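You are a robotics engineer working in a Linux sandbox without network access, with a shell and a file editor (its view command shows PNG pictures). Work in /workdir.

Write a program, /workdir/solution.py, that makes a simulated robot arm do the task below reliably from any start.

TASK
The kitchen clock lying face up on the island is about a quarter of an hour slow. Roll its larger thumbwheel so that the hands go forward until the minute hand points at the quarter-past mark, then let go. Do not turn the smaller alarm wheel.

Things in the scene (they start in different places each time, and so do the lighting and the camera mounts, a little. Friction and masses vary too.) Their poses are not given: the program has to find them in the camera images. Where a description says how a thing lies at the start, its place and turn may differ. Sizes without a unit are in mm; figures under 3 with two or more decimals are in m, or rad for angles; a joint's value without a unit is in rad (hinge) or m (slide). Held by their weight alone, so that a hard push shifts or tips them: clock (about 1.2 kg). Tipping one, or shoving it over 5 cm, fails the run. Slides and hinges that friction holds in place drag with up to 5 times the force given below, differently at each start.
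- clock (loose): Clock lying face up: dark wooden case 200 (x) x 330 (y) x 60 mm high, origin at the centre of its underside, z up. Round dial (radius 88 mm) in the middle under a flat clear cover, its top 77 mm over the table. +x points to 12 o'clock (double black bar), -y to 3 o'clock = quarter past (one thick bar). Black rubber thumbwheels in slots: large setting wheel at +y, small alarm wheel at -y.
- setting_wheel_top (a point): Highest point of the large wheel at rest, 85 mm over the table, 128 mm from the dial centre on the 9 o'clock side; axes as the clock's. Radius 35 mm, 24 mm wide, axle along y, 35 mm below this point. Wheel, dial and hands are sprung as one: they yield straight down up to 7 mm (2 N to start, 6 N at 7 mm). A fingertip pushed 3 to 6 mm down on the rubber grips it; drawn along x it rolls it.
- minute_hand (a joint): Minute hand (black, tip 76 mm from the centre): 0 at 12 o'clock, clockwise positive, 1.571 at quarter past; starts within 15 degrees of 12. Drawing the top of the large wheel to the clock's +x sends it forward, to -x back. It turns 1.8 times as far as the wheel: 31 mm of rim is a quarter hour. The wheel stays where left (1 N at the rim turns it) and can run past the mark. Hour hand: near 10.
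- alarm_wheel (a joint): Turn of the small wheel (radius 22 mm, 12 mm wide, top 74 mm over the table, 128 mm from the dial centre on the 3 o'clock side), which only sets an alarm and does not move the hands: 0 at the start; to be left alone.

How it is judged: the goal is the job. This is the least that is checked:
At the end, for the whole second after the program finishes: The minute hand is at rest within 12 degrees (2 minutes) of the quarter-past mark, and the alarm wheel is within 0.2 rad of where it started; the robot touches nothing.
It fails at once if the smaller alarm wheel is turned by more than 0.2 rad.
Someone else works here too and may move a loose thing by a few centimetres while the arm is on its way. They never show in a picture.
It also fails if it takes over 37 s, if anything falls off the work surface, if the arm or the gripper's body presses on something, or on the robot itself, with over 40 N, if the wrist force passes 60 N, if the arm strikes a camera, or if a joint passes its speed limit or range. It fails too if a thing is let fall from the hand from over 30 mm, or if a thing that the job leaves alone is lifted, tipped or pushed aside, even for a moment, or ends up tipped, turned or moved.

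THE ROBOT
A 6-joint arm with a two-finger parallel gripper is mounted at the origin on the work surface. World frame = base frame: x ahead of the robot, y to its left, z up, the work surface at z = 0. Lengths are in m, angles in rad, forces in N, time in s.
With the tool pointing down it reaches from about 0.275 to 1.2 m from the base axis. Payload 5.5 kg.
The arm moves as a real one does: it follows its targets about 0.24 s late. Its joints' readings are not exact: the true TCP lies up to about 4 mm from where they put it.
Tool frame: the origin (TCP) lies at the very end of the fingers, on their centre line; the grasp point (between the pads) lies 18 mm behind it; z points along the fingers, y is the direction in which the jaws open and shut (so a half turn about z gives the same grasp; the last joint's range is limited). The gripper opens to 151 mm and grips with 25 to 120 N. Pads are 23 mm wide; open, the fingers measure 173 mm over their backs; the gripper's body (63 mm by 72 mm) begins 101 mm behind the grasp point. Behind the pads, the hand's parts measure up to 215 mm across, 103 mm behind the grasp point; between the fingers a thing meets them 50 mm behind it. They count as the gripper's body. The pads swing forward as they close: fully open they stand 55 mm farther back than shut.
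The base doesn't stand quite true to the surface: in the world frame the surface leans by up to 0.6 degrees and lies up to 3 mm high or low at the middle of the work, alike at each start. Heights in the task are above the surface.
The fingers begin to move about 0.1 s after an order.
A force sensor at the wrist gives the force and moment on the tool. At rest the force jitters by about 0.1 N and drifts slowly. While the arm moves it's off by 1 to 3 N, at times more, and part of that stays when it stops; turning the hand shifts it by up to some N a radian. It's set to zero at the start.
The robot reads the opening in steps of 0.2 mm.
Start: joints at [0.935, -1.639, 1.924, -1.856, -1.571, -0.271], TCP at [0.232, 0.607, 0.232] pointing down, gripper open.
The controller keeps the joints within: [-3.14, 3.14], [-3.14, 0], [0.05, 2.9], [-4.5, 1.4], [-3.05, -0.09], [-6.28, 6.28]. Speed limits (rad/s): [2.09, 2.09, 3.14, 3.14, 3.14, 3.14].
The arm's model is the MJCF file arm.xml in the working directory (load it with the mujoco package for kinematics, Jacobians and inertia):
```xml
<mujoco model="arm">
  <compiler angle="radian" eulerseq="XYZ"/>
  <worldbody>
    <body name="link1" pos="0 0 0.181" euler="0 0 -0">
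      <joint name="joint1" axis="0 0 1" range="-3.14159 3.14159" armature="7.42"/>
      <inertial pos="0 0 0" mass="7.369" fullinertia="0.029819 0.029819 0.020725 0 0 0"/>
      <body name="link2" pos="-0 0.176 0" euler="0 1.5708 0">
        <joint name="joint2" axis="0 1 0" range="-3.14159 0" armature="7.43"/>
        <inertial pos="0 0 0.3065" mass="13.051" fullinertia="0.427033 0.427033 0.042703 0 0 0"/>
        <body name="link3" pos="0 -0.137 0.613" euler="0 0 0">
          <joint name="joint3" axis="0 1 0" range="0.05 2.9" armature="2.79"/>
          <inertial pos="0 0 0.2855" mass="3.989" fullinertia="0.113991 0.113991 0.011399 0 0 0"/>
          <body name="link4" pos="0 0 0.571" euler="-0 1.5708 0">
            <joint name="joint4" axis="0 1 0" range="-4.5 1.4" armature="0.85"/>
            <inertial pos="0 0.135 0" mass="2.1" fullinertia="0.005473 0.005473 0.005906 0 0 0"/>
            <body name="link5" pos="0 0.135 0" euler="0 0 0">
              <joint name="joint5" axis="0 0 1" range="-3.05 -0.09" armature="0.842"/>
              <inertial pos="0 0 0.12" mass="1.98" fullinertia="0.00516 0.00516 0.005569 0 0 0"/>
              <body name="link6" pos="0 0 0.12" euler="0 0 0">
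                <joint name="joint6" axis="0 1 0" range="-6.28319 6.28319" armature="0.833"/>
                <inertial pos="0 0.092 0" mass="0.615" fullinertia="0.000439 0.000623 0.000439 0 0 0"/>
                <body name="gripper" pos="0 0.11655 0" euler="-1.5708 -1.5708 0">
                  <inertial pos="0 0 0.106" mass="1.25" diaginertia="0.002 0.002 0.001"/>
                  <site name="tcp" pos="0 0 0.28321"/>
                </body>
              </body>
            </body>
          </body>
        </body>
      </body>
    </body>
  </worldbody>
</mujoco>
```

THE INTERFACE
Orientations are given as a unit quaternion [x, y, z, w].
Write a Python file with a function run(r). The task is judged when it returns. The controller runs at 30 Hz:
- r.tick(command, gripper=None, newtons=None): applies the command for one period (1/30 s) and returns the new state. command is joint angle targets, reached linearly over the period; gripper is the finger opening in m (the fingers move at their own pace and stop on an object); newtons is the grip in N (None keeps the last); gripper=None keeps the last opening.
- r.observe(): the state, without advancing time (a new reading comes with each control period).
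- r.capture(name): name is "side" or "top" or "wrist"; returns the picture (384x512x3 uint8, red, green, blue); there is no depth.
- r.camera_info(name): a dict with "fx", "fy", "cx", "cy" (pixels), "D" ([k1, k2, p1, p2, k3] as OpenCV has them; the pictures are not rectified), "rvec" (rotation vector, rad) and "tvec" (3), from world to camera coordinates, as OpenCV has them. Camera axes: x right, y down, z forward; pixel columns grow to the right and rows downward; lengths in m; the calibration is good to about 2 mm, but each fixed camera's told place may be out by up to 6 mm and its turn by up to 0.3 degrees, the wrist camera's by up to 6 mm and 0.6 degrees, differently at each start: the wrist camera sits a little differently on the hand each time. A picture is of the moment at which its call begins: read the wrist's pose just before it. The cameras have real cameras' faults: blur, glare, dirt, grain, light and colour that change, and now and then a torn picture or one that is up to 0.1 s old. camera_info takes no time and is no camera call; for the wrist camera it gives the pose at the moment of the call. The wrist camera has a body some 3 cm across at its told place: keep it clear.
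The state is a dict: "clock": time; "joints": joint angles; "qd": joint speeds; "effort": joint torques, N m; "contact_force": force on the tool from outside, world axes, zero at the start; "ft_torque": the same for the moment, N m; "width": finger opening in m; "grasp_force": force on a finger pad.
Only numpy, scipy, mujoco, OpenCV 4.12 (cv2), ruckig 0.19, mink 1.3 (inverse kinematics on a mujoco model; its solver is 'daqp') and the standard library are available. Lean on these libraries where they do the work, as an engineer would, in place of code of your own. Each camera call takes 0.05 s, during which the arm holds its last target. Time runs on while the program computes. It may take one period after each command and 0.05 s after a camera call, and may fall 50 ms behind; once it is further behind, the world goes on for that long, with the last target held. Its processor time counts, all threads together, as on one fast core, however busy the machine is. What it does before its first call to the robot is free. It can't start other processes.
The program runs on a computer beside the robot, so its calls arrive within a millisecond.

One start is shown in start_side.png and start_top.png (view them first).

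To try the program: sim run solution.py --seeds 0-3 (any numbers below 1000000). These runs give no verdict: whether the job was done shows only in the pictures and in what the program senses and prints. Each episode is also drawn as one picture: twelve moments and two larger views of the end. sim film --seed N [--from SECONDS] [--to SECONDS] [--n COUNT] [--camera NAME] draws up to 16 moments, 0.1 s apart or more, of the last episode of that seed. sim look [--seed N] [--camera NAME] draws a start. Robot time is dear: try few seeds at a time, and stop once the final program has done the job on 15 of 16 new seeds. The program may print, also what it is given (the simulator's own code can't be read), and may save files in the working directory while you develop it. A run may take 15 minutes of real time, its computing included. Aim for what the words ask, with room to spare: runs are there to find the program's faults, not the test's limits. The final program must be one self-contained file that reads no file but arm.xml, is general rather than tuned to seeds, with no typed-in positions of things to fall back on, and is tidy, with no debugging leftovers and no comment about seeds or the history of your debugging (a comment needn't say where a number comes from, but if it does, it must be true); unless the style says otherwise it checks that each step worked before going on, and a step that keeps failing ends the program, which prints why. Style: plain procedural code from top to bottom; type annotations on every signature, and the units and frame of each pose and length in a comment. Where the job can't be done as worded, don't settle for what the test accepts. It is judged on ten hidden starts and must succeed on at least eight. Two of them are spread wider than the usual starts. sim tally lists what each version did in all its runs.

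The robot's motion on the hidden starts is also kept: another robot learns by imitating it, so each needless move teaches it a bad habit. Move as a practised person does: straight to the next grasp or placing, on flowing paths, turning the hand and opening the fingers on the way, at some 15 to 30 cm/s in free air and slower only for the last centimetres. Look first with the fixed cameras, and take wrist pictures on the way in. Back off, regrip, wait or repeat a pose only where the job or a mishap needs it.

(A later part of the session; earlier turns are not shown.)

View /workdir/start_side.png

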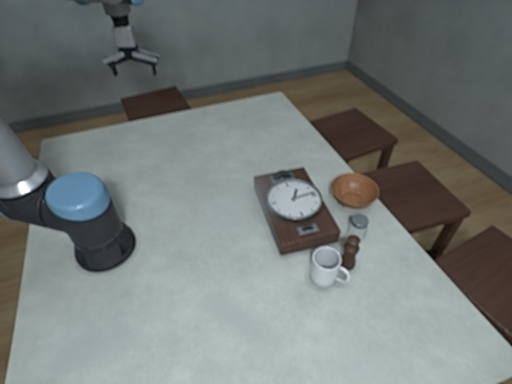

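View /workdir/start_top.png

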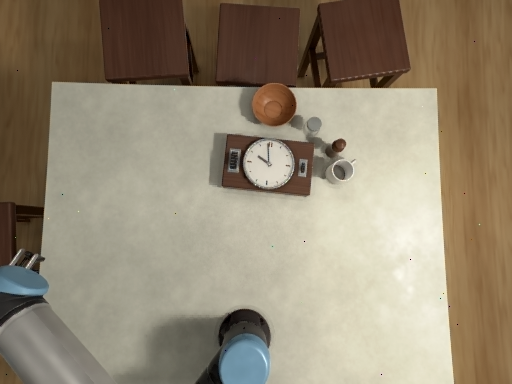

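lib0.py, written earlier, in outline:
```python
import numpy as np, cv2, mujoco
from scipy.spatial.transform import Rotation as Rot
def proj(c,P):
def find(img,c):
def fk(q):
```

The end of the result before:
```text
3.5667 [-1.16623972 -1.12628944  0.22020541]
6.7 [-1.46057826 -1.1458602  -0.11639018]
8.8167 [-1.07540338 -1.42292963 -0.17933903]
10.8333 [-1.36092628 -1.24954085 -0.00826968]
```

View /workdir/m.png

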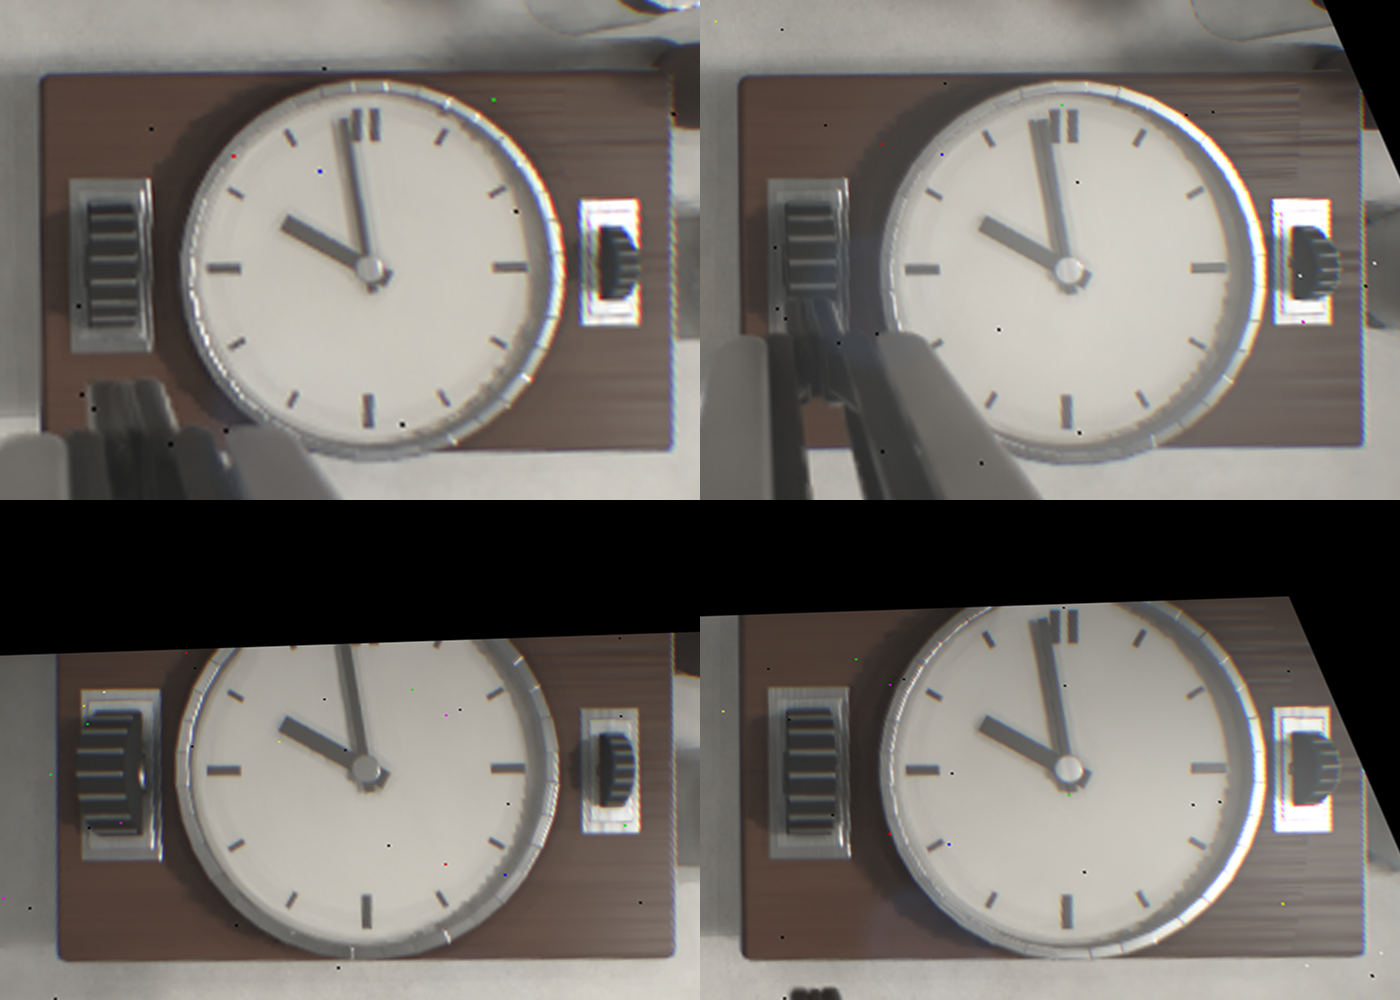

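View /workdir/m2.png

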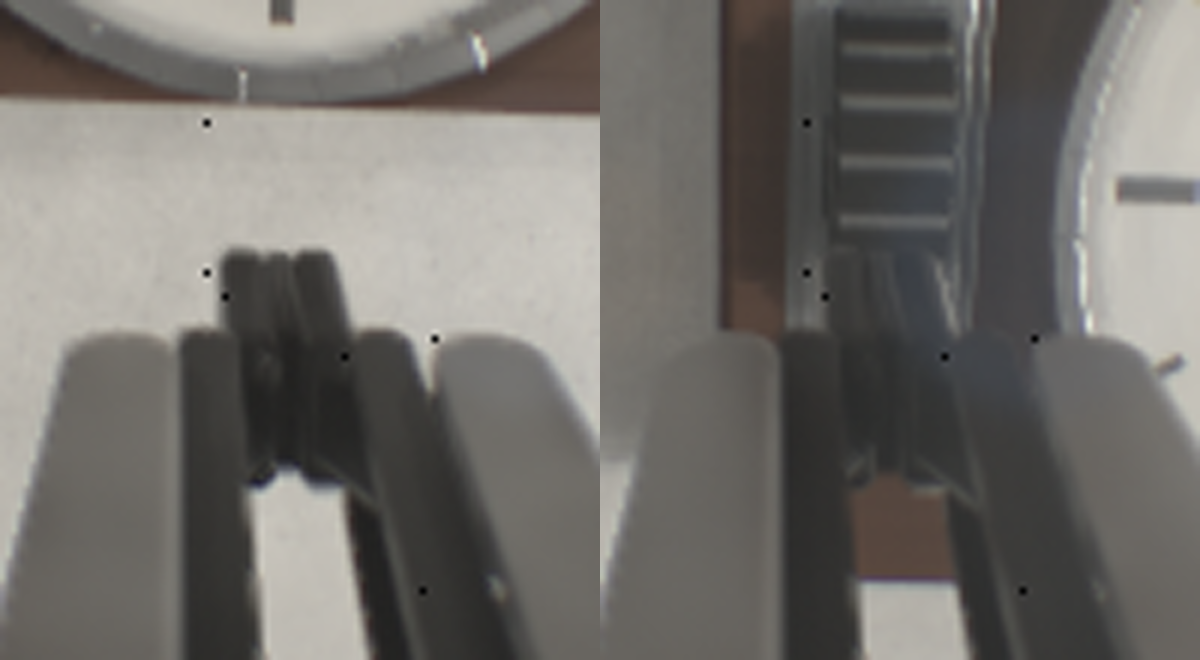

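```bash
cd /workdir; cat > solution.py <<'E'
"""Set a face-up kitchen clock to quarter past by rolling its large thumbwheel.

The shut fingers point down, press on the wheel and draw it towards 12 o'clock,
with the hand turned so that the wrist camera sees the dial beside the fingers.

Lengths are in m, angles in rad, forces in N and times in s.
A "pose" is [x, y, z, yaw] in the world frame:
  tool pose:  the TCP, tool pointing down, yaw = heading of the tool's x axis;
  clock pose: the centre of the dial's face, yaw = heading of 12 o'clock.
The "dial frame" has its origin there, x to 12 o'clock, y to 9 o'clock, z up.
"""
from types import SimpleNamespace
from typing import Any

import cv2
import mink
import mujoco
import numpy as np
import ruckig

cv2.setNumThreads(1)

PERIOD = 1 / 30                      # s
TIME_LIMIT = 33.0                    # s, leaves time to lift off

# The clock (m).
CASE_HALF = (0.100, 0.165)           # half sizes along the dial frame's x and y
CASE_HEIGHT = 0.060                  # over the table
DIAL_HEIGHT = 0.072                  # the dial's face over the table
DIAL_RADIUS = 0.088
WHEEL_TOP = np.array([0.0, 0.128, 0.085 - DIAL_HEIGHT])     # dial frame
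WHEEL_RADIUS = 0.035
RIM_PER_RAD = WHEEL_RADIUS / 1.8     # m of rim per rad of the minute hand
QUARTER_PAST = np.pi / 2             # rad, clockwise from 12 o'clock

# The fingertip and how it works the wheel.
TIP_HALF = 0.0115                    # m, half its length along the tool's x
GATE_HEIGHT = 0.060                  # m over the wheel: the approach turns straight down
FEEL_HEIGHT = 0.012                  # m over the wheel: feeling for it begins
FEEL_SPEED = 0.015                   # m/s
TOUCH_FORCE = 1.2                    # N
PRESS_DEPTH = 0.0048                 # m
UP = np.array([0.0, 0.0, 1.0, 0.0])  # pose step of 1 m straight up


class StepFailed(Exception):
    """A step of the job did not work; the message says why."""


# ---------------------------------------------------------------- geometry

def wrap(angle: float) -> float:
    """The angle (rad) brought into [-pi, pi)."""
    return (angle + np.pi) % (2 * np.pi) - np.pi


def turn(yaw: float) -> np.ndarray:
    """The 3x3 rotation by yaw (rad) about z."""
    return cv2.Rodrigues(np.array([0.0, 0.0, yaw]))[0]


def camera_pose(camera: dict) -> tuple[np.ndarray, np.ndarray]:
    """The camera's place (m, world frame) and its world-to-camera rotation."""
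    rotation = cv2.Rodrigues(np.asarray(camera["rvec"], float))[0]
    return -rotation.T @ camera["tvec"], rotation


def plan_view(gray: np.ndarray, camera: dict, pose: np.ndarray, half: int, cell: float) -> np.ndarray:
    """The picture resampled on the level plane through pose (world frame).

    Rows run along the pose's x axis and columns along its y axis, cell (m)
    apart; the pose's origin is at row and column half.
    """
    place, rotation = camera_pose(camera)
    axes = turn(pose[3])[:, :2] * cell
    corner = pose[:3] - half * axes.sum(axis=1)
    cell_to_ray = rotation @ np.column_stack([axes[:, 1], axes[:, 0], corner - place])
    lens = np.array([[camera["fx"], 0, camera["cx"]], [0, camera["fy"], camera["cy"]], [0, 0, 1]])
    maps = cv2.initUndistortRectifyMap(lens, np.asarray(camera["D"], float), np.linalg.inv(cell_to_ray),
                                       np.eye(3), (2 * half + 1, 2 * half + 1), cv2.CV_32FC1)
    return cv2.remap(gray, *maps, cv2.INTER_LINEAR, borderMode=cv2.BORDER_REPLICATE)


# ---------------------------------------------------------------- vision

def take_picture(r: Any, name: str) -> tuple[np.ndarray, dict]:
    """A grey picture and the camera's calibration at that moment."""
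    camera = r.camera_info(name)
    return cv2.cvtColor(r.capture(name), cv2.COLOR_RGB2GRAY).astype(np.float32), camera


def find_case(gray: np.ndarray, camera: dict, guess: np.ndarray, reach: float,
              yaws: np.ndarray) -> tuple[np.ndarray, float]:
    """Match a dark case with a light dial within reach (m) of the clock pose guess.

    yaws (rad) are the turns from the guess to try. Returns the clock pose,
    good to about 1 cm, and the correlation of the match.
    """
    cell, half = 0.005, 40
    slack = int(reach / cell)
    plane = guess - UP * (DIAL_HEIGHT - CASE_HEIGHT) / 2
    view = plan_view(cv2.GaussianBlur(gray, (0, 0), 0.8), camera, plane, half + slack, cell)
    along, across = np.mgrid[-half:half + 1, -half:half + 1] * cell
    matches = []
    for yaw in yaws:
        x = along * np.cos(yaw) + across * np.sin(yaw)
        y = across * np.cos(yaw) - along * np.sin(yaw)
        light = (abs(x) > CASE_HALF[0]) | (abs(y) > CASE_HALF[1]) | (np.hypot(x, y) < DIAL_RADIUS)
        scores = cv2.matchTemplate(view, light.astype(np.float32), cv2.TM_CCOEFF_NORMED)
        _, score, _, (column, row) = cv2.minMaxLoc(scores)
        matches.append((score, row, column, yaw))
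    score, row, column, yaw = max(matches)
    shift = turn(guess[3]) @ [(row - slack) * cell, (column - slack) * cell, 0.0]
    return guess + np.append(shift, yaw), score


def dial_ink(gray: np.ndarray, camera: dict, clock: np.ndarray) -> np.ndarray:
    """How much darker (0 to 1) than its surroundings each spot of the dial is.

    A plan view in the frame of the clock pose, 1 mm to the cell, centre at 110.
    """
    view = cv2.GaussianBlur(plan_view(gray, camera, clock, 110, 0.001), (0, 0), 0.8)
    paper = cv2.morphologyEx(view, cv2.MORPH_CLOSE, np.ones((17, 17), np.uint8))
    return (paper - view) / (paper + 5.0)


def ink_on_rays(ink: np.ndarray, angles: np.ndarray, radii: np.ndarray) -> np.ndarray:
    """The ink at radii (mm) on rays at angles (rad, clockwise from 12), a row per ray."""
    centre = ink.shape[0] // 2
    rows = centre + np.outer(np.cos(angles), radii)
    columns = centre - np.outer(np.sin(angles), radii)
    return cv2.remap(ink, columns.astype(np.float32), rows.astype(np.float32), cv2.INTER_LINEAR)


def hour_marks() -> list[tuple[np.ndarray, np.ndarray]]:
    """Each hour mark's middle (x, y in mm, dial frame) and a 1 mm plan view of its ink."""
    rows, columns = np.mgrid[-11:12, -11:12]
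    marks = []
    for hour in range(12):
        outward = np.array([np.cos(hour * np.pi / 6), -np.sin(hour * np.pi / 6)])
        radius, length, width = (72.0, 17.0, 5.0) if hour % 3 == 0 else (75.5, 10.0, 3.5)   # mm
        middle = np.round(radius * outward)
        along = (rows + middle[0]) * outward[0] + (columns + middle[1]) * outward[1] - radius
        across = (rows + middle[0]) * outward[1] - (columns + middle[1]) * outward[0]
        if hour == 0:
            across = abs(across) - 4.5
        bar = np.clip(length / 2 + 0.5 - abs(along), 0, 1) * np.clip(width / 2 + 0.5 - abs(across), 0, 1)
        marks.append((middle, cv2.GaussianBlur(bar.astype(np.float32), (0, 0), 1.0)))
    return marks


HOUR_MARKS = hour_marks()


def fit_dial(gray: np.ndarray, camera: dict, clock: np.ndarray) -> np.ndarray | None:
    """Refine a rough clock pose on the dial's hour marks; None if too few are seen."""
    place, _ = camera_pose(camera)
    for slack, needed in ((12, 5), (4, 7)):           # mm searched round each mark, marks that must agree
        ink = dial_ink(gray, camera, clock)
        drawn, seen = [], []
        for middle, bar in HOUR_MARKS:
            size = len(bar) + 2 * slack
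            row, column = middle.astype(int) + len(ink) // 2 - size // 2
            scores = cv2.matchTemplate(ink[row:row + size, column:column + size], bar, cv2.TM_CCOEFF_NORMED)
            _, score, _, (column, row) = cv2.minMaxLoc(scores)
            if score > 0.45:
                drawn.append(middle)
                seen.append(middle + [row - slack, column - slack])
        if len(seen) < needed:
            return None
        fit, agree = cv2.estimateAffinePartial2D(np.array(drawn), np.array(seen), ransacReprojThreshold=2.5)
        if fit is None or agree.sum() < needed:
            return None
        centre = clock[:3] + turn(clock[3]) @ [*fit[:, 2] / 1000, 0.0]
        scale = np.hypot(fit[0, 0], fit[1, 0])        # over 1 if the dial is nearer than supposed
        clock = np.append(place + (centre - place) / scale, clock[3] + np.arctan2(fit[1, 0], fit[0, 0]))
    return clock if abs(clock[2] - DIAL_HEIGHT) < 0.03 else None


def read_minute_hand(ink: np.ndarray) -> float | None:
    """The minute hand's angle (rad, clockwise from 12); None if it doesn't show.

    It is the only ray that is dark from the hub out to the hour marks.
    """
    angles = np.radians(np.arange(-90.0, 270.0))
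    darkness = np.percentile(ink_on_rays(ink, angles, np.arange(16, 72)), 25, axis=1)
    darkness -= np.median(darkness)
    peak = int(np.argmax(darkness))
    offsets = wrap(angles - angles[peak])
    near = abs(offsets) < 0.15
    if darkness[peak] < max(0.04, 2 * darkness[~near].max()):
        return None
    weights = np.maximum(darkness - darkness[peak] / 2, 0) * near
    return float(angles[peak] + np.average(offsets, weights=weights))


def find_clock(r: Any) -> np.ndarray:
    """The clock's rough pose, from the top camera."""
    workspace = np.array([0.6, 0.0, DIAL_HEIGHT, 0.0])     # middle of the area searched, world frame
    for _ in range(4):
        gray, camera = take_picture(r, "top")
        clock, score = find_case(gray, camera, workspace, 0.45, np.radians(np.arange(-90, 90, 10)))
        clock, score = find_case(gray, camera, clock, 0.02, np.radians(np.arange(-8, 9, 2)))
        if score < 0.45:
            continue
        # The case looks the same after half a turn; the hands, near 10 and 12, do not.
        ink = dial_ink(gray, camera, clock)
        hands, radii = np.radians(np.arange(-75, 20, 2)), np.arange(18, 50)
        if ink_on_rays(ink, hands + np.pi, radii).mean() > ink_on_rays(ink, hands, radii).mean():
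            clock[3] = wrap(clock[3] + np.pi)
        return clock
    raise StepFailed("the top camera does not show the clock")


def look_at_clock(r: Any, guess: np.ndarray) -> tuple[np.ndarray, float] | None:
    """The clock pose and the minute hand's angle (rad) from one wrist picture, or None."""
    gray, camera = take_picture(r, "wrist")
    clock = fit_dial(gray, camera, guess)
    if clock is None:
        clock, _ = find_case(gray, camera, guess, 0.09, np.radians(np.arange(-28, 29, 4)))
        clock = fit_dial(gray, camera, clock)
    if clock is None:
        return None
    minute = read_minute_hand(dial_ink(gray, camera, clock))
    return None if minute is None else (clock, minute)


# ---------------------------------------------------------------- motion

def make_arm(r: Any) -> SimpleNamespace:
    """The arm's kinematics and the state of its commanded path."""
    model = mujoco.MjModel.from_xml_path("arm.xml")
    arm = SimpleNamespace(
        commanded=mink.Configuration(model), measured=mink.Configuration(model),
        task=mink.FrameTask("tcp", "site", position_cost=1.0, orientation_cost=1.0),
        planner=ruckig.Ruckig(4), path=ruckig.Trajectory(4), path_time=0.0)
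    arm.commanded.update(r.observe()["joints"])
    arm.motion = (tool_pose(r, arm), np.zeros(4), np.zeros(4))     # commanded tool pose, velocity, acceleration
    return arm


def tool_pose(r: Any, arm: SimpleNamespace) -> np.ndarray:
    """The tool pose that the joints' readings give."""
    arm.measured.update(r.observe()["joints"])
    frame = arm.measured.get_transform_frame_to_world("tcp", "site").as_matrix()
    return np.append(frame[:3, 3], np.arctan2(frame[1, 0], frame[0, 0]))


def head_for(r: Any, arm: SimpleNamespace, goal: np.ndarray, speed: float, end_sink: float = 0.0) -> None:
    """Plan on from the present motion to the tool pose goal.

    speed (m/s) limits each axis; the tool arrives sinking at end_sink (m/s).
    """
    plan = ruckig.InputParameter(4)
    plan.current_position, plan.current_velocity, plan.current_acceleration = arm.motion
    yaw = arm.motion[0][3]
    plan.target_position = [*goal[:3], yaw + wrap(goal[3] - yaw)]
    plan.target_velocity = -end_sink * UP
    plan.max_velocity = [speed, speed, speed, 1.2]
    plan.max_acceleration = [0.5, 0.5, 0.5, 2.5]
    plan.max_jerk = [3.0, 3.0, 3.0, 15.0]
    arm.planner.calculate(plan, arm.path)
    arm.path_time = 0.0


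def advance(r: Any, arm: SimpleNamespace) -> dict:
    """Follow the planned path for one period, fingers shut; returns the robot's state."""
    arm.path_time += PERIOD
    arm.motion = tuple(np.array(part) for part in arm.path.at_time(arm.path_time))
    pose = arm.motion[0]
    rotation = mink.SO3.from_z_radians(pose[3]) @ mink.SO3.from_x_radians(np.pi)
    arm.task.set_target(mink.SE3.from_rotation_and_translation(rotation, pose[:3]))
    for _ in range(2):
        velocity = mink.solve_ik(arm.commanded, [arm.task], PERIOD, "daqp", damping=1e-8)
        arm.commanded.integrate_inplace(velocity, PERIOD)
    return r.tick(arm.commanded.q, gripper=0.0)


def follow(r: Any, arm: SimpleNamespace, left: float = 0.0) -> None:
    """Follow the path until left (s) of it remain; if negative, that long past its end."""
    while arm.path_time + PERIOD / 2 < arm.path.duration - left:
        advance(r, arm)


# ---------------------------------------------------------------- the job

def on_wheel(clock: np.ndarray, along: float, height: float) -> np.ndarray:
    """The tool pose along (m, dial frame x) and height (m) from the wheel's top."""
    return np.append(clock[:3] + turn(clock[3]) @ (WHEEL_TOP + [along, 0.0, height]), clock[3])


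def run(r: Any) -> None:
    arm = make_arm(r)
    take_picture(r, "wrist")
    clock = find_clock(r); minute = 0.0
    print("top", clock, r.observe()["clock"])
    def look():
        nonlocal clock, minute
        t = r.observe()["clock"]; p = tool_pose(r, arm)
        s = look_at_clock(r, clock)
        if s: clock, minute = s
        print("look %.2f %.2f" % (t, r.observe()["clock"]), p.round(4), s and (clock.round(4), round(np.degrees(minute), 1)))
    start = lambda: -(QUARTER_PAST - minute) * RIM_PER_RAD / 2
    head_for(r, arm, on_wheel(clock, start(), GATE_HEIGHT), 0.22, 0.06)
    while r.observe()["width"] > 0.001: advance(r, arm)
    look()
    follow(r, arm, 0.6); look()
    head_for(r, arm, on_wheel(clock, start(), GATE_HEIGHT), 0.22, 0.06)
    follow(r, arm)
    head_for(r, arm, on_wheel(clock, start(), FEEL_HEIGHT), 0.06, FEEL_SPEED)
    follow(r, arm, 0.5); look()
    head_for(r, arm, on_wheel(clock, start(), FEEL_HEIGHT), 0.06, FEEL_SPEED)
    follow(r, arm); look()
    head_for(r, arm, on_wheel(clock, start(), -0.02), FEEL_SPEED)
    F = [advance(r, arm)["contact_force"][2] for _ in range(6)]
    while arm.path_time < arm.path.duration:
        F.append(advance(r, arm)["contact_force"][2])
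        if F[-1] - np.median(F[-12:-2]) > TOUCH_FORCE: break
    z = tool_pose(r, arm)[2]; print("touch", z, on_wheel(clock, 0, 0)[2], arm.motion[0][2])
    g = on_wheel(clock, start(), 0); g[2] = z - PRESS_DEPTH
    head_for(r, arm, g, FEEL_SPEED); follow(r, arm, -0.4)
    g = on_wheel(clock, -start(), 0); g[2] = z - PRESS_DEPTH
    look()
    head_for(r, arm, g, 0.025)
    for left in (0.9, 0.6, 0.3, 0, -0.4):
        follow(r, arm, left); look()
    head_for(r, arm, g + 0.05 * UP, 0.1); follow(r, arm, -0.3); look()
E
cat > logwrap.py <<'E'

import pickle as _pk, time as _tm
_run=run
class _P:
    def __init__(s,r): s.r=r; s.T=[]; s.I=[]
    def tick(s,q,**k):
        st=s.r.tick(q,**k); s.T.append((np.array(q),st)); return st
    def observe(s): return s.r.observe()
    def camera_info(s,n): s.c=s.r.camera_info(n); s.st=s.r.observe(); return s.c
    def capture(s,n):
        im=s.r.capture(n); s.I.append((n,s.c,s.st,im)); return im
def run(r):
    p=_P(r)
    try: _run(p)
    finally: _pk.dump((p.T,p.I),open(f'd/r_{int(_tm.time()*1000)}.pkl','wb'))
E
cat > t2.py <<'E'
from solution import *
import pickle,glob,time
L=pickle.load(open(sorted(glob.glob('d/p1*'))[-1],'rb'))
class F:
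    def __init__(s,l): s.l=l
    def camera_info(s,n): return s.l[1]
    def capture(s,n): return s.l[3]
t=time.time(); c=find_clock(F(L[0])); print(c,time.time()-t)
for i in (2,5,6,9,10):
  for dd in (0,.03):
    t=time.time(); print(look_at_clock(F(L[i]),c+[dd,dd,0,dd*3]),time.time()-t)
for i in range(1,7): print(find_clock(F((0,L[0][1],0,cv2.imread(f'pics/look_{i}.png')[...,::-1].copy()))))
E
python t2.py
```

```text
[0.515 0.    0.072 0.   ] 0.028987646102905273
(array([ 0.50508653, -0.00976373,  0.06514028,  0.00879698]), -0.14358441682516745) 0.0050928592681884766
(array([ 0.50534792, -0.00953053,  0.06545846,  0.00613215]), -0.14472594027800356) 0.01584649085998535
(array([ 0.50531454, -0.00848577,  0.06760462,  0.00911471]), -0.163520416247743) 0.00482487678527832
(array([ 0.50537989, -0.00866539,  0.06727855,  0.00934236]), -0.16406111890516523) 0.015697002410888672
(array([ 0.5048617 , -0.0091161 ,  0.06667967,  0.01045689]), -0.16553885335838156) 0.004652738571166992
(array([ 0.5044929 , -0.00972936,  0.06574482,  0.00828017]), -0.16847923182402594) 0.015311717987060547
(array([ 0.50625664, -0.00736512,  0.06479358,  0.01135324]), -0.1538913616368832) 0.004777669906616211
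(array([ 0.5059311 , -0.00748928,  0.06575803,  0.01137818]), -0.15697166674853966) 0.014820337295532227
(array([ 0.50594529, -0.00872116,  0.06652703,  0.01120236]), -0.14896278440241503) 0.004514455795288086
None 0.011606931686401367
[0.65       0.105      0.072      0.55850536]
[0.515 0.    0.072 0.   ]
[ 0.655      -0.135       0.072      -0.10471976]
[ 0.5767101  -0.03530154  0.072      -0.34906585]
[ 0.54640856  0.14298836  0.072      -0.34906585]
[ 0.46492404 -0.11086824  0.072      -0.2443461 ]
```

```bash
cd /workdir; cat solution.py logwrap.py > dev.py; sim run dev.py --seeds 0-1
cat > tr.py <<'E'
import sys,pickle,glob,numpy as np
from lib0 import fk
def show(f,t0,t1,k=2):
    T,I=pickle.load(open(f,'rb'))
    for q,s in T[::k]:
        if t0<s['clock']<t1: print('%.2f'%s['clock'],(fk(q)[0]*1000).round(1),(fk(s['joints'])[0]*1000).round(1),s['contact_force'].round(2))
if __name__=='__main__': show(sorted(glob.glob('d/r_*'))[int(sys.argv[1])],float(sys.argv[2]),float(sys.argv[3]),int(sys.argv[4]))
E
python tr.py -1 0 20 2
```

```text
seed 0: ran (10.25 s)
  peaks (forces smoothed over 0.04 s; joint_speed as a share of its limit): {'wrist_N': 5.62, 'joint_speed': 0.26}
  printed:
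    top [ 0.45586824 -0.03507596  0.072      -0.17453293] 0.1
    look 1.17 1.22 [0.2923 0.4898 0.2108 0.8588] None
    look 2.48 2.53 [0.4052 0.2121 0.173  0.1757] (array([ 0.4583, -0.0483,  0.0646, -0.2677]), np.float64(-2.2))
    look 3.63 3.68 [ 0.4766  0.08    0.1269 -0.2644] (array([ 0.456 , -0.0439,  0.0681, -0.2651]), np.float64(-2.3))
    look 4.12 4.17 [ 0.4757  0.0817  0.1017 -0.2663] (array([ 0.4558, -0.0445,  0.0677, -0.2635]), np.float64(-2.5))
    touch 0.08307298430240051 0.08067481146295796 0.07952437532876311
    look 5.63 5.68 [ 0.4743  0.0833  0.0787 -0.2635] (array([ 0.4558, -0.0443,  0.0639, -0.2627]), np.float64(-2.1))
    look 6.18 6.23 [ 0.4791  0.0819  0.0786 -0.2634] (array([ 0.4562, -0.044 ,  0.0631, -0.2644]), np.float64(12.8))
    look 6.53 6.58 [ 0.4865  0.0799  0.0786 -0.2635] (array([ 0.4564, -0.0435,  0.064 , -0.2639]), np.float64(36.1))
    look 6.88 6.93 [ 0.494   0.078   0.0786 -0.2635] (array([ 0.4566, -0.0432,  0.0646, -0.2634]), np.float64(59.5))
    look 7.23 7.28 [ 0.5013  0.076   0.0786 -0.2635] (array([ 0.4562, -0.0439,  0.0636, -0.2662]), np.float64(82.0))
    look 7.68 7.73 [ 0.5044  0.075   0.0786 -0.2635] (array([ 0.4558, -0.0441,  0.0632, -0.2659]), np.float64(91.8))
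    look 8.90 8.95 [ 0.5043  0.075   0.1271 -0.2635] (array([ 0.4558, -0.0434,  0.0692, -0.267 ]), np.float64(91.3))
seed 1: ran (9.48 s)
  peaks (forces smoothed over 0.04 s; joint_speed as a share of its limit): {'wrist_N': 5.51, 'joint_speed': 0.24}
  printed:
    top [0.645      0.115      0.072      0.52359878] 0.1
    look 1.17 1.22 [0.3374 0.4906 0.205  0.9806] None
    look 1.92 1.97 [0.4645 0.3374 0.1785 0.7508] (array([0.6523, 0.1049, 0.0634, 0.5199]), np.float64(-4.7))
    look 3.00 3.05 [0.574  0.2089 0.1274 0.5226] (array([0.6485, 0.1093, 0.067 , 0.5233]), np.float64(-5.3))
    look 3.52 3.57 [0.5723 0.2104 0.1002 0.5218] (array([0.6485, 0.1089, 0.0665, 0.5229]), np.float64(-5.5))
    touch 0.0828447880715883 0.0795458375804366 0.07932116559185753
    look 4.97 5.02 [0.5707 0.2118 0.0784 0.5229] (array([0.6485, 0.1092, 0.0626, 0.522 ]), np.float64(-5.3))
    look 5.42 5.47 [0.5735 0.2136 0.0783 0.5229] (array([0.6485, 0.1094, 0.0622, 0.5229]), np.float64(4.0))
    look 5.77 5.82 [0.5805 0.2175 0.0784 0.5229] (array([0.6484, 0.1095, 0.0617, 0.5208]), np.float64(27.8))
    look 6.12 6.17 [0.588  0.2217 0.0784 0.5229] (array([0.6486, 0.1085, 0.0608, 0.5224]), np.float64(52.6))
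    look 6.47 6.52 [0.5953 0.2258 0.0784 0.5229] (array([0.6485, 0.1087, 0.0608, 0.5215]), np.float64(77.3))
    look 6.92 6.97 [0.5988 0.2279 0.0784 0.5229] (array([0.6485, 0.109 , 0.0612, 0.5202]), np.float64(89.1))
    look 8.13 8.18 [0.5987 0.2279 0.1269 0.5229] (array([0.6485, 0.1089, 0.0667, 0.5216]), np.float64(89.8))
seed 0 drawn, picture: /workdir/pics/film_4_0.png
seed 1 drawn, picture: /workdir/pics/film_4_1.png
2 run
0.13 [231.9 607.2 232. ] [231.9 607.2 232. ] [-0.12 -0.12  0.11]
0.20 [232.4 606.7 231.5] [231.9 607.2 232. ] [-0.26  0.01 -0.17]
0.27 [234.2 604.9 230. ] [232.1 607.1 231.9] [-0.16 -0.06 -0.02]
0.33 [238. 601. 228.] [232.5 606.6 231.5] [-0.69  0.18  0.26]
0.40 [243.3 594.9 226.1] [233.8 605.4 230.7] [-0.88  0.45  0.58]
0.47 [249.2 586.6 224.1] [236.1 602.9 229.5] [-0.8   0.66 -0.31]
0.53 [255.1 576.  222.1] [239.5 598.9 228.1] [-0.46  1.43 -1.14]
0.60 [261.1 563.4 220.2] [243.8 593.1 226.5] [-0.63  0.65 -0.33]
0.67 [267.  549.3 218.2] [248.6 585.3 224.7] [-0.   1.3  0.1]
0.73 [272.9 534.6 216.2] [254.  575.8 223. ] [-0.24  0.23 -0.52]
0.80 [278.9 520.  214.3] [259.7 564.6 221.2] [ 0.16  0.71 -0.82]
0.87 [284.8 505.3 212.3] [265.5 552.3 219.3] [ 0.58 -0.44 -0.84]
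0.93 [290.7 490.6 210.3] [271.4 539.1 217.5] [ 0.88 -0.39 -1.46]
1.00 [296.7 476.  208.4] [277.4 525.4 215.6] [ 1.48  0.08 -0.96]
1.07 [302.6 461.3 206.4] [283.4 511.3 213.7] [ 1.3   0.92 -0.12]
1.13 [308.6 446.6 204.4] [289.3 497.  211.7] [ 2.23  0.31 -0.48]
1.25 [314.5 432.  202.4] [299.4 472.4 208.4] [ 2.02 -1.49 -0.08]
1.32 [320.4 417.3 200.5] [304.3 460.2 206.7] [ 0.94 -0.59 -0.81]
1.38 [326.4 402.6 198.5] [309.2 447.9 205. ] [ 2.81  0.76 -0.15]
1.45 [332.3 388.  196.5] [314.4 435.1 203.3] [ 2.31 -1.85 -0.2 ]
1.52 [338.2 373.3 194.6] [319.9 421.8 201.5] [ 3.01 -0.02 -0.21]
1.58 [344.2 358.6 192.6] [325.5 408.  199.6] [ 2.81 -0.32  0.3 ]
1.65 [350.1 344.  190.6] [331.3 393.9 197.7] [ 3.4  -0.44  0.59]
1.72 [356.  329.3 188.7] [337.1 379.7 195.8] [ 3.68 -0.15 -0.36]
1.78 [362.  314.6 186.7] [343.  365.2 193.8] [ 1.58 -1.08 -0.41]
1.85 [367.9 300.  184.7] [348.9 350.7 191.9] [ 4.13 -2.17 -0.64]
1.92 [373.8 285.3 182.8] [354.8 336.2 189.9] [ 4.55 -2.04  0.28]
1.98 [379.8 270.6 180.8] [360.7 321.6 187.9] [ 3.73 -2.61 -0.14]
2.05 [385.7 256.  178.8] [366.7 307.1 185.9] [ 5.21 -2.28  0.11]
2.12 [391.6 241.3 176.9] [372.6 292.4 183.9] [ 3.14 -2.87  0.67]
2.18 [397.6 226.6 174.9] [378.5 277.8 181.9] [ 3.02 -2.55 -0.49]
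2.25 [403.5 212.  172.9] [384.4 263.2 179.9] [ 4.5  -3.06  0.81]
2.32 [409.4 197.3 170.9] [390.4 248.6 177.9] [ 3.81 -2.04  1.28]
2.38 [415.4 182.6 169. ] [396.3 234.  175.9] [ 3.65 -3.88 -0.89]
2.45 [421.3 168.  167. ] [402.2 219.4 173.9] [ 4.21 -2.67 -0.5 ]
2.57 [427.3 153.3 165. ] [412.2 194.6 170.6] [ 5.07 -4.92  0.24]
2.63 [433.7 139.1 162.6] [417.  182.2 168.9] [ 4.62 -4.4  -0.19]
2.70 [440.8 126.1 160. ] [422.  170.  167.1] [ 4.25 -3.5  -1.04]
2.77 [448.  114.3 157.4] [427.5 157.7 165.2] [ 5.44 -3.01 -1.15]
2.83 [455.3 103.7 154.8] [433.5 145.4 163.1] [ 4.84 -4.05 -0.11]
2.90 [462.4  94.6 152.2] [439.9 133.5 160.8] [ 5.2  -5.9   0.35]
2.97 [468.8  87.6 149.6] [446.5 122.3 158.4] [ 5.23 -5.13  0.53]
3.03 [473.5  82.9 146.9] [453.  112.1 156. ] [ 5.63 -6.65  1.22]
3.10 [476.1  80.3 144.3] [459.2 103.3 153.4] [ 5.86 -5.44  0.33]
3.17 [477.   79.4 141.1] [464.5  96.  150.9] [ 4.97 -6.63 -0.76]
3.23 [477.1  79.3 137.2] [468.6  90.6 148.1] [ 5.74 -7.19 -0.28]
3.30 [477.1  79.3 133.2] [471.6  86.6 145.1] [ 5.16 -6.93 -0.36]
3.37 [477.1  79.3 129.2] [473.6  84.  141.8] [ 4.81 -7.51 -0.05]
3.43 [477.1  79.3 125.2] [474.9  82.3 138.3] [ 4.72 -6.51  0.24]
3.50 [477.1  79.3 121.2] [475.7  81.2 134.6] [ 5.02 -5.96 -0.36]
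3.57 [477.1  79.3 117.2] [476.3  80.5 130.8] [ 4.79 -7.08 -0.17]
3.63 [477.1  79.3 113.2] [476.6  80.  126.9] [ 4.45 -6.83 -1.1 ]
3.75 [476.9  79.5 109.2] [476.9  79.6 120.5] [ 4.76 -6.24 -0.73]
3.82 [476.4  80.3 105.2] [477.   79.5 117.2] [ 5.6  -6.61  0.04]
3.88 [475.9  81.3 101.2] [476.9  79.7 113.8] [ 5.24 -6.7  -0.07]
3.95 [475.3  82.3  97.5] [476.7  80.  110.3] [ 4.68 -6.17 -0.23]
4.02 [474.8  83.3  94.9] [476.4  80.6 106.6] [ 4.49 -5.67  0.13]
4.08 [474.5  83.7  93.5] [476.   81.3 103.2] [ 4.96 -6.75 -0.14]
4.20 [474.5  83.7  92.5] [475.2  82.4  98.4] [ 5.02 -6.39 -0.03]
4.27 [474.5  83.7  91.5] [475.   82.9  96.4] [ 5.22 -6.71 -0.18]
4.33 [474.4  83.7  90.5] [474.8  83.2  94.9] [ 4.6  -6.34 -0.46]
4.40 [474.4  83.7  89.5] [474.7  83.4  93.5] [ 4.31 -6.3  -0.42]
4.47 [474.4  83.6  88.5] [474.6  83.5  92.3] [ 4.84 -6.19 -0.58]
4.53 [474.4  83.6  87.5] [474.5  83.5  91.2] [ 4.89 -6.22 -0.23]
4.60 [474.4  83.6  86.5] [474.5  83.6  90.1] [ 4.97 -6.26 -0.03]
4.67 [474.4  83.6  85.5] [474.5  83.6  89.1] [ 4.59 -6.76 -0.4 ]
4.73 [474.3  83.6  84.5] [474.4  83.6  88.1] [ 4.86 -6.55  0.18]
4.80 [474.3  83.6  83.5] [474.4  83.6  87. ] [ 4.64 -6.44 -0.34]
4.87 [474.3  83.5  82.5] [474.4  83.6  86. ] [ 4.75 -6.67 -0.07]
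4.93 [474.3  83.5  81.5] [474.4  83.6  85. ] [ 5.01 -5.97 -0.22]
5.00 [474.3  83.5  80.5] [474.3  83.5  84. ] [ 4.74 -6.5  -0.23]
5.07 [474.3  83.5  79.5] [474.4  83.5  83.1] [ 4.38 -6.58  1.93]
5.13 [474.1  83.4  78.6] [474.4  83.5  82.1] [ 3.45 -6.44  2.32]
5.20 [474.   83.2  78.3] [474.4  83.5  81.2] [ 3.6  -6.48  2.9 ]
5.27 [473.9  83.2  78.3] [474.4  83.4  80.4] [ 4.25 -6.12  3.64]
5.33 [473.9  83.2  78.3] [474.3  83.4  79.8] [ 4.24 -5.34  3.55]
5.40 [473.9  83.2  78.3] [474.3  83.4  79.3] [ 4.2  -4.77  3.66]
5.47 [473.9  83.2  78.3] [474.3  83.3  79.1] [ 4.35 -4.82  4.15]
5.53 [473.9  83.2  78.3] [474.3  83.3  78.9] [ 4.53 -4.87  4.03]
5.60 [473.9  83.2  78.3] [474.3  83.3  78.8] [ 4.35 -4.83  4.14]
5.72 [474.   83.2  78.3] [474.3  83.3  78.7] [ 4.55 -4.53  4.07]
5.78 [474.4  82.9  78.3] [474.3  83.3  78.6] [ 4.44 -4.62  4.26]
5.85 [475.8  82.4  78.3] [474.4  83.2  78.6] [ 3.72 -4.08  4.29]
5.92 [477.5  82.   78.3] [474.6  83.1  78.5] [ 3.53 -3.86  4.45]
5.98 [479.2  81.6  78.3] [475.4  82.9  78.5] [ 3.46 -3.69  4.75]
6.05 [480.8  81.2  78.3] [476.4  82.6  78.5] [ 3.44 -3.5   4.59]
6.12 [482.5  80.8  78.3] [477.7  82.3  78.5] [ 3.59 -3.24  4.36]
6.18 [484.2  80.3  78.3] [479.1  81.9  78.6] [ 3.87 -3.59  4.95]
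6.30 [485.8  79.9  78.3] [481.6  81.2  78.6] [ 3.97 -4.06  4.7 ]
6.37 [487.5  79.5  78.3] [482.9  80.9  78.6] [ 4.29 -4.07  4.76]
6.43 [489.2  79.1  78.3] [484.3  80.5  78.6] [ 4.1  -4.21  4.81]
6.50 [490.8  78.7  78.3] [485.8  80.1  78.6] [ 3.82 -4.48  4.84]
6.62 [492.5  78.3  78.3] [488.4  79.4  78.6] [ 4.08 -4.52  4.93]
6.68 [494.2  77.8  78.3] [489.7  79.1  78.6] [ 4.54 -4.85  4.95]
6.75 [495.8  77.4  78.3] [491.1  78.7  78.6] [ 4.02 -5.02  4.99]
6.82 [497.5  77.   78.3] [492.5  78.4  78.6] [ 3.78 -5.42  4.55]
6.88 [499.2  76.6  78.3] [494.   78.   78.6] [ 3.98 -5.34  5.17]
7.00 [500.8  76.2  78.3] [496.5  77.3  78.6] [ 3.59 -5.78  4.85]
7.07 [502.5  75.7  78.3] [497.8  76.9  78.6] [ 3.39 -6.23  4.93]
7.13 [503.8  75.3  78.3] [499.2  76.6  78.6] [ 3.31 -6.1   5.26]
7.20 [504.2  75.   78.3] [500.6  76.2  78.6] [ 3.74 -6.08  4.86]
7.32 [504.3  75.   78.3] [502.6  75.6  78.6] [ 4.3  -6.21  4.69]
7.38 [504.3  75.   78.3] [503.3  75.4  78.6] [ 4.31 -6.26  4.81]
7.45 [504.3  75.   78.3] [503.7  75.3  78.6] [ 4.4  -6.04  4.68]
7.52 [504.3  75.   78.3] [504.1  75.2  78.6] [ 4.58 -5.95  4.7 ]
7.58 [504.3  75.   78.3] [504.3  75.1  78.6] [ 4.77 -5.79  4.67]
7.65 [504.3  75.   78.3] [504.4  75.1  78.6] [ 4.63 -5.84  4.7 ]
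7.77 [504.3  75.   78.3] [504.5  75.   78.6] [ 4.75 -5.64  4.62]
7.83 [504.3  75.   78.8] [504.5  75.   78.6] [ 4.68 -5.6   4.69]
7.90 [504.3  75.   80.6] [504.6  75.   78.7] [ 4.75 -5.39  4.42]
7.97 [504.3  75.   84.5] [504.5  75.   79.2] [ 4.75 -5.67  3.95]
8.03 [504.3  75.   90.1] [504.5  75.   80.4] [ 5.17 -5.89  3.06]
8.10 [504.3  75.   96.6] [504.5  75.   82.8] [ 5.96 -5.43  2.25]
8.17 [504.3  75.  103.3] [504.4  75.   86.2] [ 4.32 -6.35 -0.56]
8.23 [504.3  75.  109.9] [504.2  75.   90.5] [ 4.55 -6.47  0.07]
8.30 [504.3  75.  116.5] [504.3  75.   95.7] [ 5.15 -6.64 -0.27]
8.37 [504.3  75.  122.1] [504.4  75.  101.5] [ 4.53 -7.3  -0.49]
8.43 [504.3  75.  126. ] [504.4  75.  107.3] [ 4.25 -6.95  0.05]
8.50 [504.3  75.  127.8] [504.5  75.  112.8] [ 5.04 -6.09  0.12]
8.57 [504.3  75.  128.3] [504.5  75.  117.5] [ 5.17 -6.46 -0.14]
8.63 [504.3  75.  128.3] [504.5  75.  121.1] [ 4.86 -7.19 -0.41]
8.70 [504.3  75.  128.3] [504.5  75.  123.6] [ 4.73 -6.66  0.34]
8.77 [504.3  75.  128.3] [504.4  75.  125.3] [ 5.39 -6.37 -0.26]
8.83 [504.3  75.  128.3] [504.4  75.  126.4] [ 4.73 -6.26 -0.28]
8.90 [504.3  75.  128.3] [504.3  75.  127.1] [ 4.73 -6.41 -0.25]
```

View /workdir/pics/film_4_1.png

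```bash
cd /workdir; python tr.py 0 4 9 3;python tr.py 1 3 9 3 | tail -45; cat > t3.py <<'E'
import pickle,glob,cv2,numpy as np
from lib0 import *
R=[]
for f in sorted(glob.glob('d/r_*')):
    T,I=pickle.load(open(f,'rb'))
    W=[i for i in I if i[0]=='wrist']
    R.append(np.hstack([cv2.resize(W[0][3][180:270,130:390,::-1],None,fx=3,fy=3),cv2.resize(W[1][3][160:250,215:305,::-1],None,fx=3,fy=3),cv2.resize(W[6][3][160:250,215:305,::-1],None,fx=3,fy=3)]))
    n,c,s,im=W[1]; p,Rm=fk(s['joints']); print(proj(c,p+Rm[:,0]*.0115), Rm.T@(-cv2.Rodrigues(c['rvec'])[0].T@c['tvec']-p),s['width'])
cv2.imwrite('m.png',np.vstack(R))
E
python t3.py
```

View /workdir/m.png

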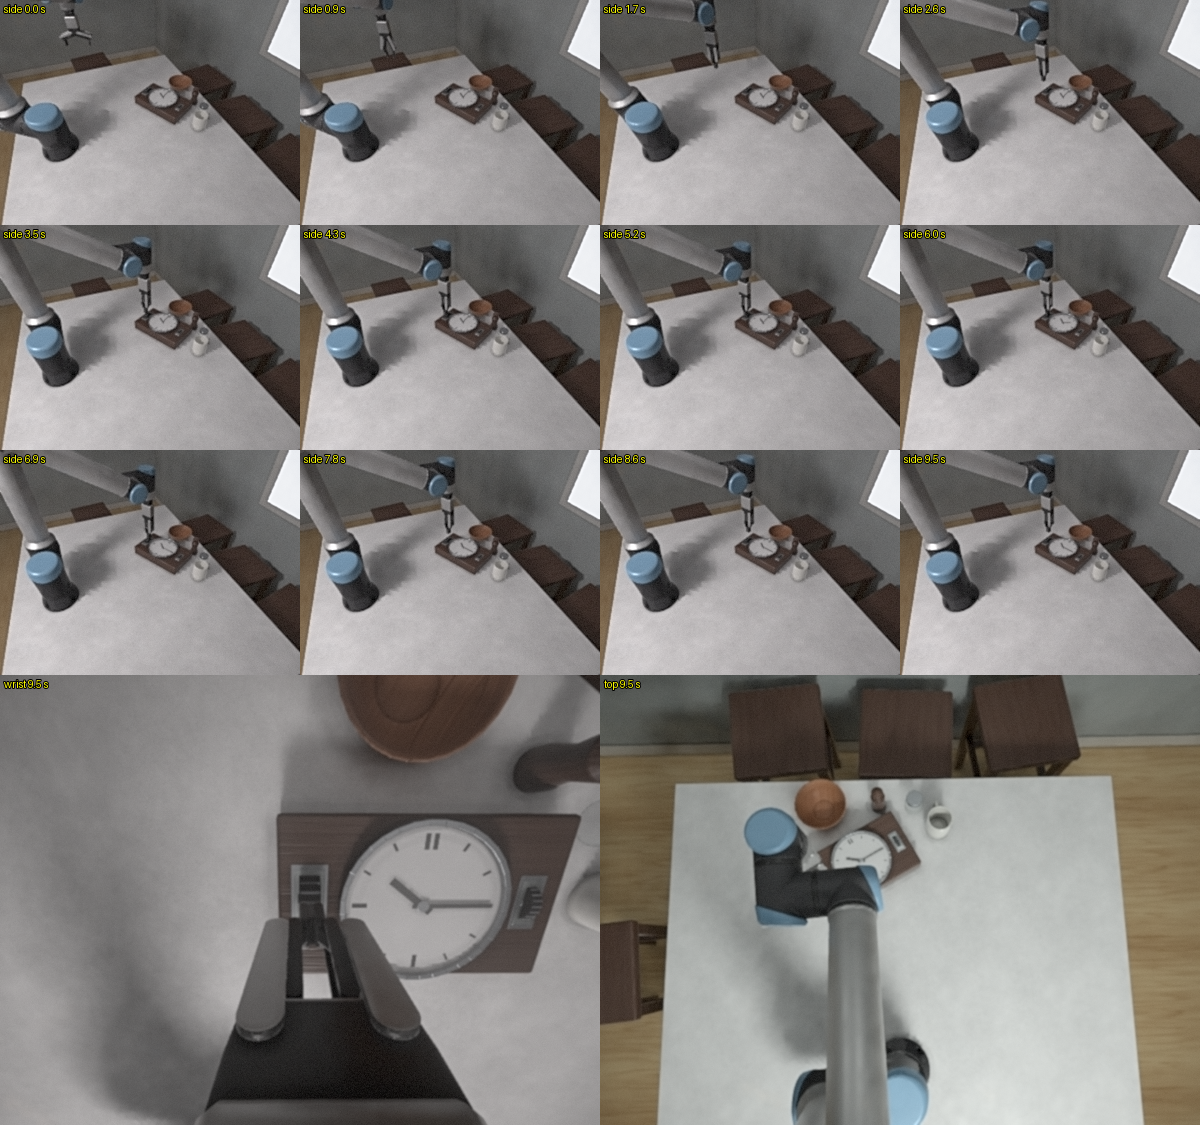

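```text
4.03 [570.5 212.   84.8] [570.6 212.   88.4] [-2.75 -0.31 -0.14]
4.13 [570.5 212.   83.3] [570.6 212.   86.9] [-2.38 -0.45 -0.21]
4.23 [570.5 212.   81.8] [570.6 212.   85.3] [-2.38 -0.91 -0.25]
4.33 [570.5 212.   80.3] [570.5 212.   83.8] [-2.75 -0.56  0.16]
4.43 [570.5 211.9  78.8] [570.6 212.   82.4] [-3.59 -0.78  2.44]
4.53 [570.5 211.7  78.1] [570.7 212.   81. ] [-3.65 -0.68  2.91]
4.63 [570.5 211.7  78. ] [570.7 211.9  79.8] [-3.56 -0.41  3.57]
4.73 [570.5 211.7  78. ] [570.7 211.9  79.1] [-4.08 -0.16  4.03]
4.83 [570.5 211.7  78. ] [570.7 211.9  78.7] [-4.21  0.15  4.42]
4.93 [570.5 211.7  78. ] [570.7 211.8  78.5] [-4.34  0.14  4.51]
5.08 [570.7 211.9  78. ] [570.7 211.8  78.3] [-4.42  0.31  4.61]
5.18 [572.4 213.1  78. ] [570.7 212.   78.3] [-5.28 -0.31  4.95]
5.28 [574.9 214.5  78. ] [571.4 212.4  78.2] [-5.22 -0.54  4.49]
5.38 [577.4 215.9  78. ] [572.9 213.2  78.3] [-5.04 -0.76  4.76]
5.53 [579.9 217.2  78. ] [575.7 214.9  78.3] [-4.16 -0.23  5.29]
5.63 [582.4 218.6  78. ] [577.7 215.9  78.3] [-4.35  0.14  5.08]
5.73 [584.9 220.   78. ] [579.8 217.1  78.4] [-4.52  0.52  5.19]
5.88 [587.4 221.4  78. ] [583.  219.   78.4] [-4.49  0.36  4.8 ]
5.98 [589.9 222.8  78. ] [585.  220.1  78.4] [-5.34  0.    4.92]
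6.08 [592.4 224.2  78. ] [587.2 221.3  78.4] [-3.85  0.15  5.31]
6.23 [594.9 225.5  78. ] [590.5 223.1  78.4] [-4.7   1.06  4.94]
6.33 [597.4 226.9  78. ] [592.5 224.2  78.3] [-4.97  0.88  4.6 ]
6.43 [598.6 227.9  78. ] [594.6 225.4  78.3] [-4.17  1.14  5.13]
6.58 [598.6 227.9  78. ] [597.1 226.9  78.4] [-3.68  0.27  5.06]
6.68 [598.6 227.9  78. ] [598.  227.4  78.4] [-3.59 -0.07  4.94]
6.78 [598.6 227.9  78. ] [598.5 227.7  78.4] [-3.45 -0.05  4.95]
6.88 [598.6 227.9  78. ] [598.7 227.8  78.4] [-3.2   0.13  4.94]
7.03 [598.6 227.9  78.2] [598.9 227.9  78.4] [-2.89 -0.05  4.89]
7.13 [598.6 227.9  80.4] [598.9 227.9  78.5] [-3.16 -0.03  4.98]
7.23 [598.6 227.9  86.9] [598.8 227.9  79.5] [-2.89 -0.51  3.68]
7.33 [598.6 227.9  96.4] [598.8 227.9  82.5] [-2.61 -0.34  2.44]
7.43 [598.6 227.9 106.4] [598.6 227.9  88. ] [-2.64 -0.57 -0.4 ]
7.53 [598.6 227.9 116.2] [598.6 227.9  95.5] [-2.75 -0.84 -0.53]
7.63 [598.6 227.9 124.1] [598.7 227.9 104.2] [-2.55 -0.84 -0.17]
7.73 [598.6 227.9 127.5] [598.9 227.9 112.6] [-2.66 -0.97  1.14]
7.83 [598.6 227.9 128. ] [598.9 227.9 119.2] [-3.11 -0.29  0.88]
7.93 [598.6 227.9 128. ] [598.8 227.9 123.4] [-2.51 -1.09  0.53]
8.03 [598.6 227.9 128. ] [598.8 227.9 125.7] [-2.46 -0.63  0.26]
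8.13 [598.6 227.9 128. ] [598.7 227.9 126.9] [-2.32 -0.53  0.28]
4.08 [474.5  83.7  93.5] [476.   81.3 103.2] [ 4.96 -6.75 -0.14]
4.23 [474.5  83.7  92. ] [475.1  82.7  97.3] [ 5.07 -6.7  -0.16]
4.33 [474.4  83.7  90.5] [474.8  83.2  94.9] [ 4.6  -6.34 -0.46]
4.43 [474.4  83.6  89. ] [474.6  83.4  92.9] [ 4.54 -6.17 -0.4 ]
4.53 [474.4  83.6  87.5] [474.5  83.5  91.2] [ 4.89 -6.22 -0.23]
4.63 [474.4  83.6  86. ] [474.5  83.6  89.6] [ 4.79 -6.24 -0.06]
4.73 [474.3  83.6  84.5] [474.4  83.6  88.1] [ 4.86 -6.55  0.18]
4.83 [474.3  83.6  83. ] [474.4  83.6  86.5] [ 4.75 -6.45 -0.2 ]
4.93 [474.3  83.5  81.5] [474.4  83.6  85. ] [ 5.01 -5.97 -0.22]
5.03 [474.3  83.5  80. ] [474.3  83.5  83.5] [ 4.72 -6.47  0.5 ]
5.13 [474.1  83.4  78.6] [474.4  83.5  82.1] [ 3.45 -6.44  2.32]
5.23 [473.9  83.2  78.3] [474.4  83.5  80.8] [ 4.   -6.24  3.5 ]
5.33 [473.9  83.2  78.3] [474.3  83.4  79.8] [ 4.24 -5.34  3.55]
5.43 [473.9  83.2  78.3] [474.3  83.3  79.2] [ 4.37 -4.88  3.89]
5.53 [473.9  83.2  78.3] [474.3  83.3  78.9] [ 4.53 -4.87  4.03]
5.63 [473.9  83.2  78.3] [474.3  83.3  78.7] [ 4.36 -4.58  4.29]
5.78 [474.4  82.9  78.3] [474.3  83.3  78.6] [ 4.44 -4.62  4.26]
5.88 [476.7  82.2  78.3] [474.5  83.2  78.5] [ 3.34 -3.96  4.48]
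5.98 [479.2  81.6  78.3] [475.4  82.9  78.5] [ 3.46 -3.69  4.75]
6.08 [481.7  81.   78.3] [477.   82.4  78.5] [ 3.64 -3.02  4.2 ]
6.18 [484.2  80.3  78.3] [479.1  81.9  78.6] [ 3.87 -3.59  4.95]
6.33 [486.7  79.7  78.3] [482.3  81.1  78.6] [ 4.11 -3.98  4.94]
6.43 [489.2  79.1  78.3] [484.3  80.5  78.6] [ 4.1  -4.21  4.81]
6.53 [491.7  78.5  78.3] [486.5  79.9  78.6] [ 3.84 -4.97  5.02]
6.68 [494.2  77.8  78.3] [489.7  79.1  78.6] [ 4.54 -4.85  4.95]
6.78 [496.7  77.2  78.3] [491.8  78.5  78.6] [ 3.54 -5.31  4.75]
6.88 [499.2  76.6  78.3] [494.   78.   78.6] [ 3.98 -5.34  5.17]
7.03 [501.7  76.   78.3] [497.2  77.1  78.6] [ 3.91 -6.6   4.72]
7.13 [503.8  75.3  78.3] [499.2  76.6  78.6] [ 3.31 -6.1   5.26]
7.23 [504.3  75.   78.3] [501.3  76.   78.6] [ 4.03 -5.78  4.7 ]
7.38 [504.3  75.   78.3] [503.3  75.4  78.6] [ 4.31 -6.26  4.81]
7.48 [504.3  75.   78.3] [503.9  75.2  78.6] [ 4.55 -5.95  4.57]
7.58 [504.3  75.   78.3] [504.3  75.1  78.6] [ 4.77 -5.79  4.67]
7.68 [504.3  75.   78.3] [504.4  75.   78.6] [ 4.57 -5.73  4.69]
7.83 [504.3  75.   78.8] [504.5  75.   78.6] [ 4.68 -5.6   4.69]
7.93 [504.3  75.   82.3] [504.5  75.   78.9] [ 5.07 -5.31  4.15]
8.03 [504.3  75.   90.1] [504.5  75.   80.4] [ 5.17 -5.89  3.06]
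8.13 [504.3  75.   99.9] [504.5  75.   84.3] [ 5.72 -5.99  1.07]
8.23 [504.3  75.  109.9] [504.2  75.   90.5] [ 4.55 -6.47  0.07]
8.33 [504.3  75.  119.4] [504.3  75.   98.6] [ 4.93 -7.59  0.34]
8.43 [504.3  75.  126. ] [504.4  75.  107.3] [ 4.25 -6.95  0.05]
8.53 [504.3  75.  128.1] [504.5  75.  115.3] [ 4.94 -5.77 -0.16]
8.63 [504.3  75.  128.3] [504.5  75.  121.1] [ 4.86 -7.19 -0.41]
8.73 [504.3  75.  128.3] [504.5  75.  124.5] [ 5.3  -6.27  0.37]
8.83 [504.3  75.  128.3] [504.4  75.  126.4] [ 4.73 -6.26 -0.28]
[257.95422 187.85847] [ 0.08667593 -0.01163613 -0.22173857] 0.000215
[257.94278 187.85675] [ 0.08667908 -0.01162227 -0.22175235] 0.000215
```

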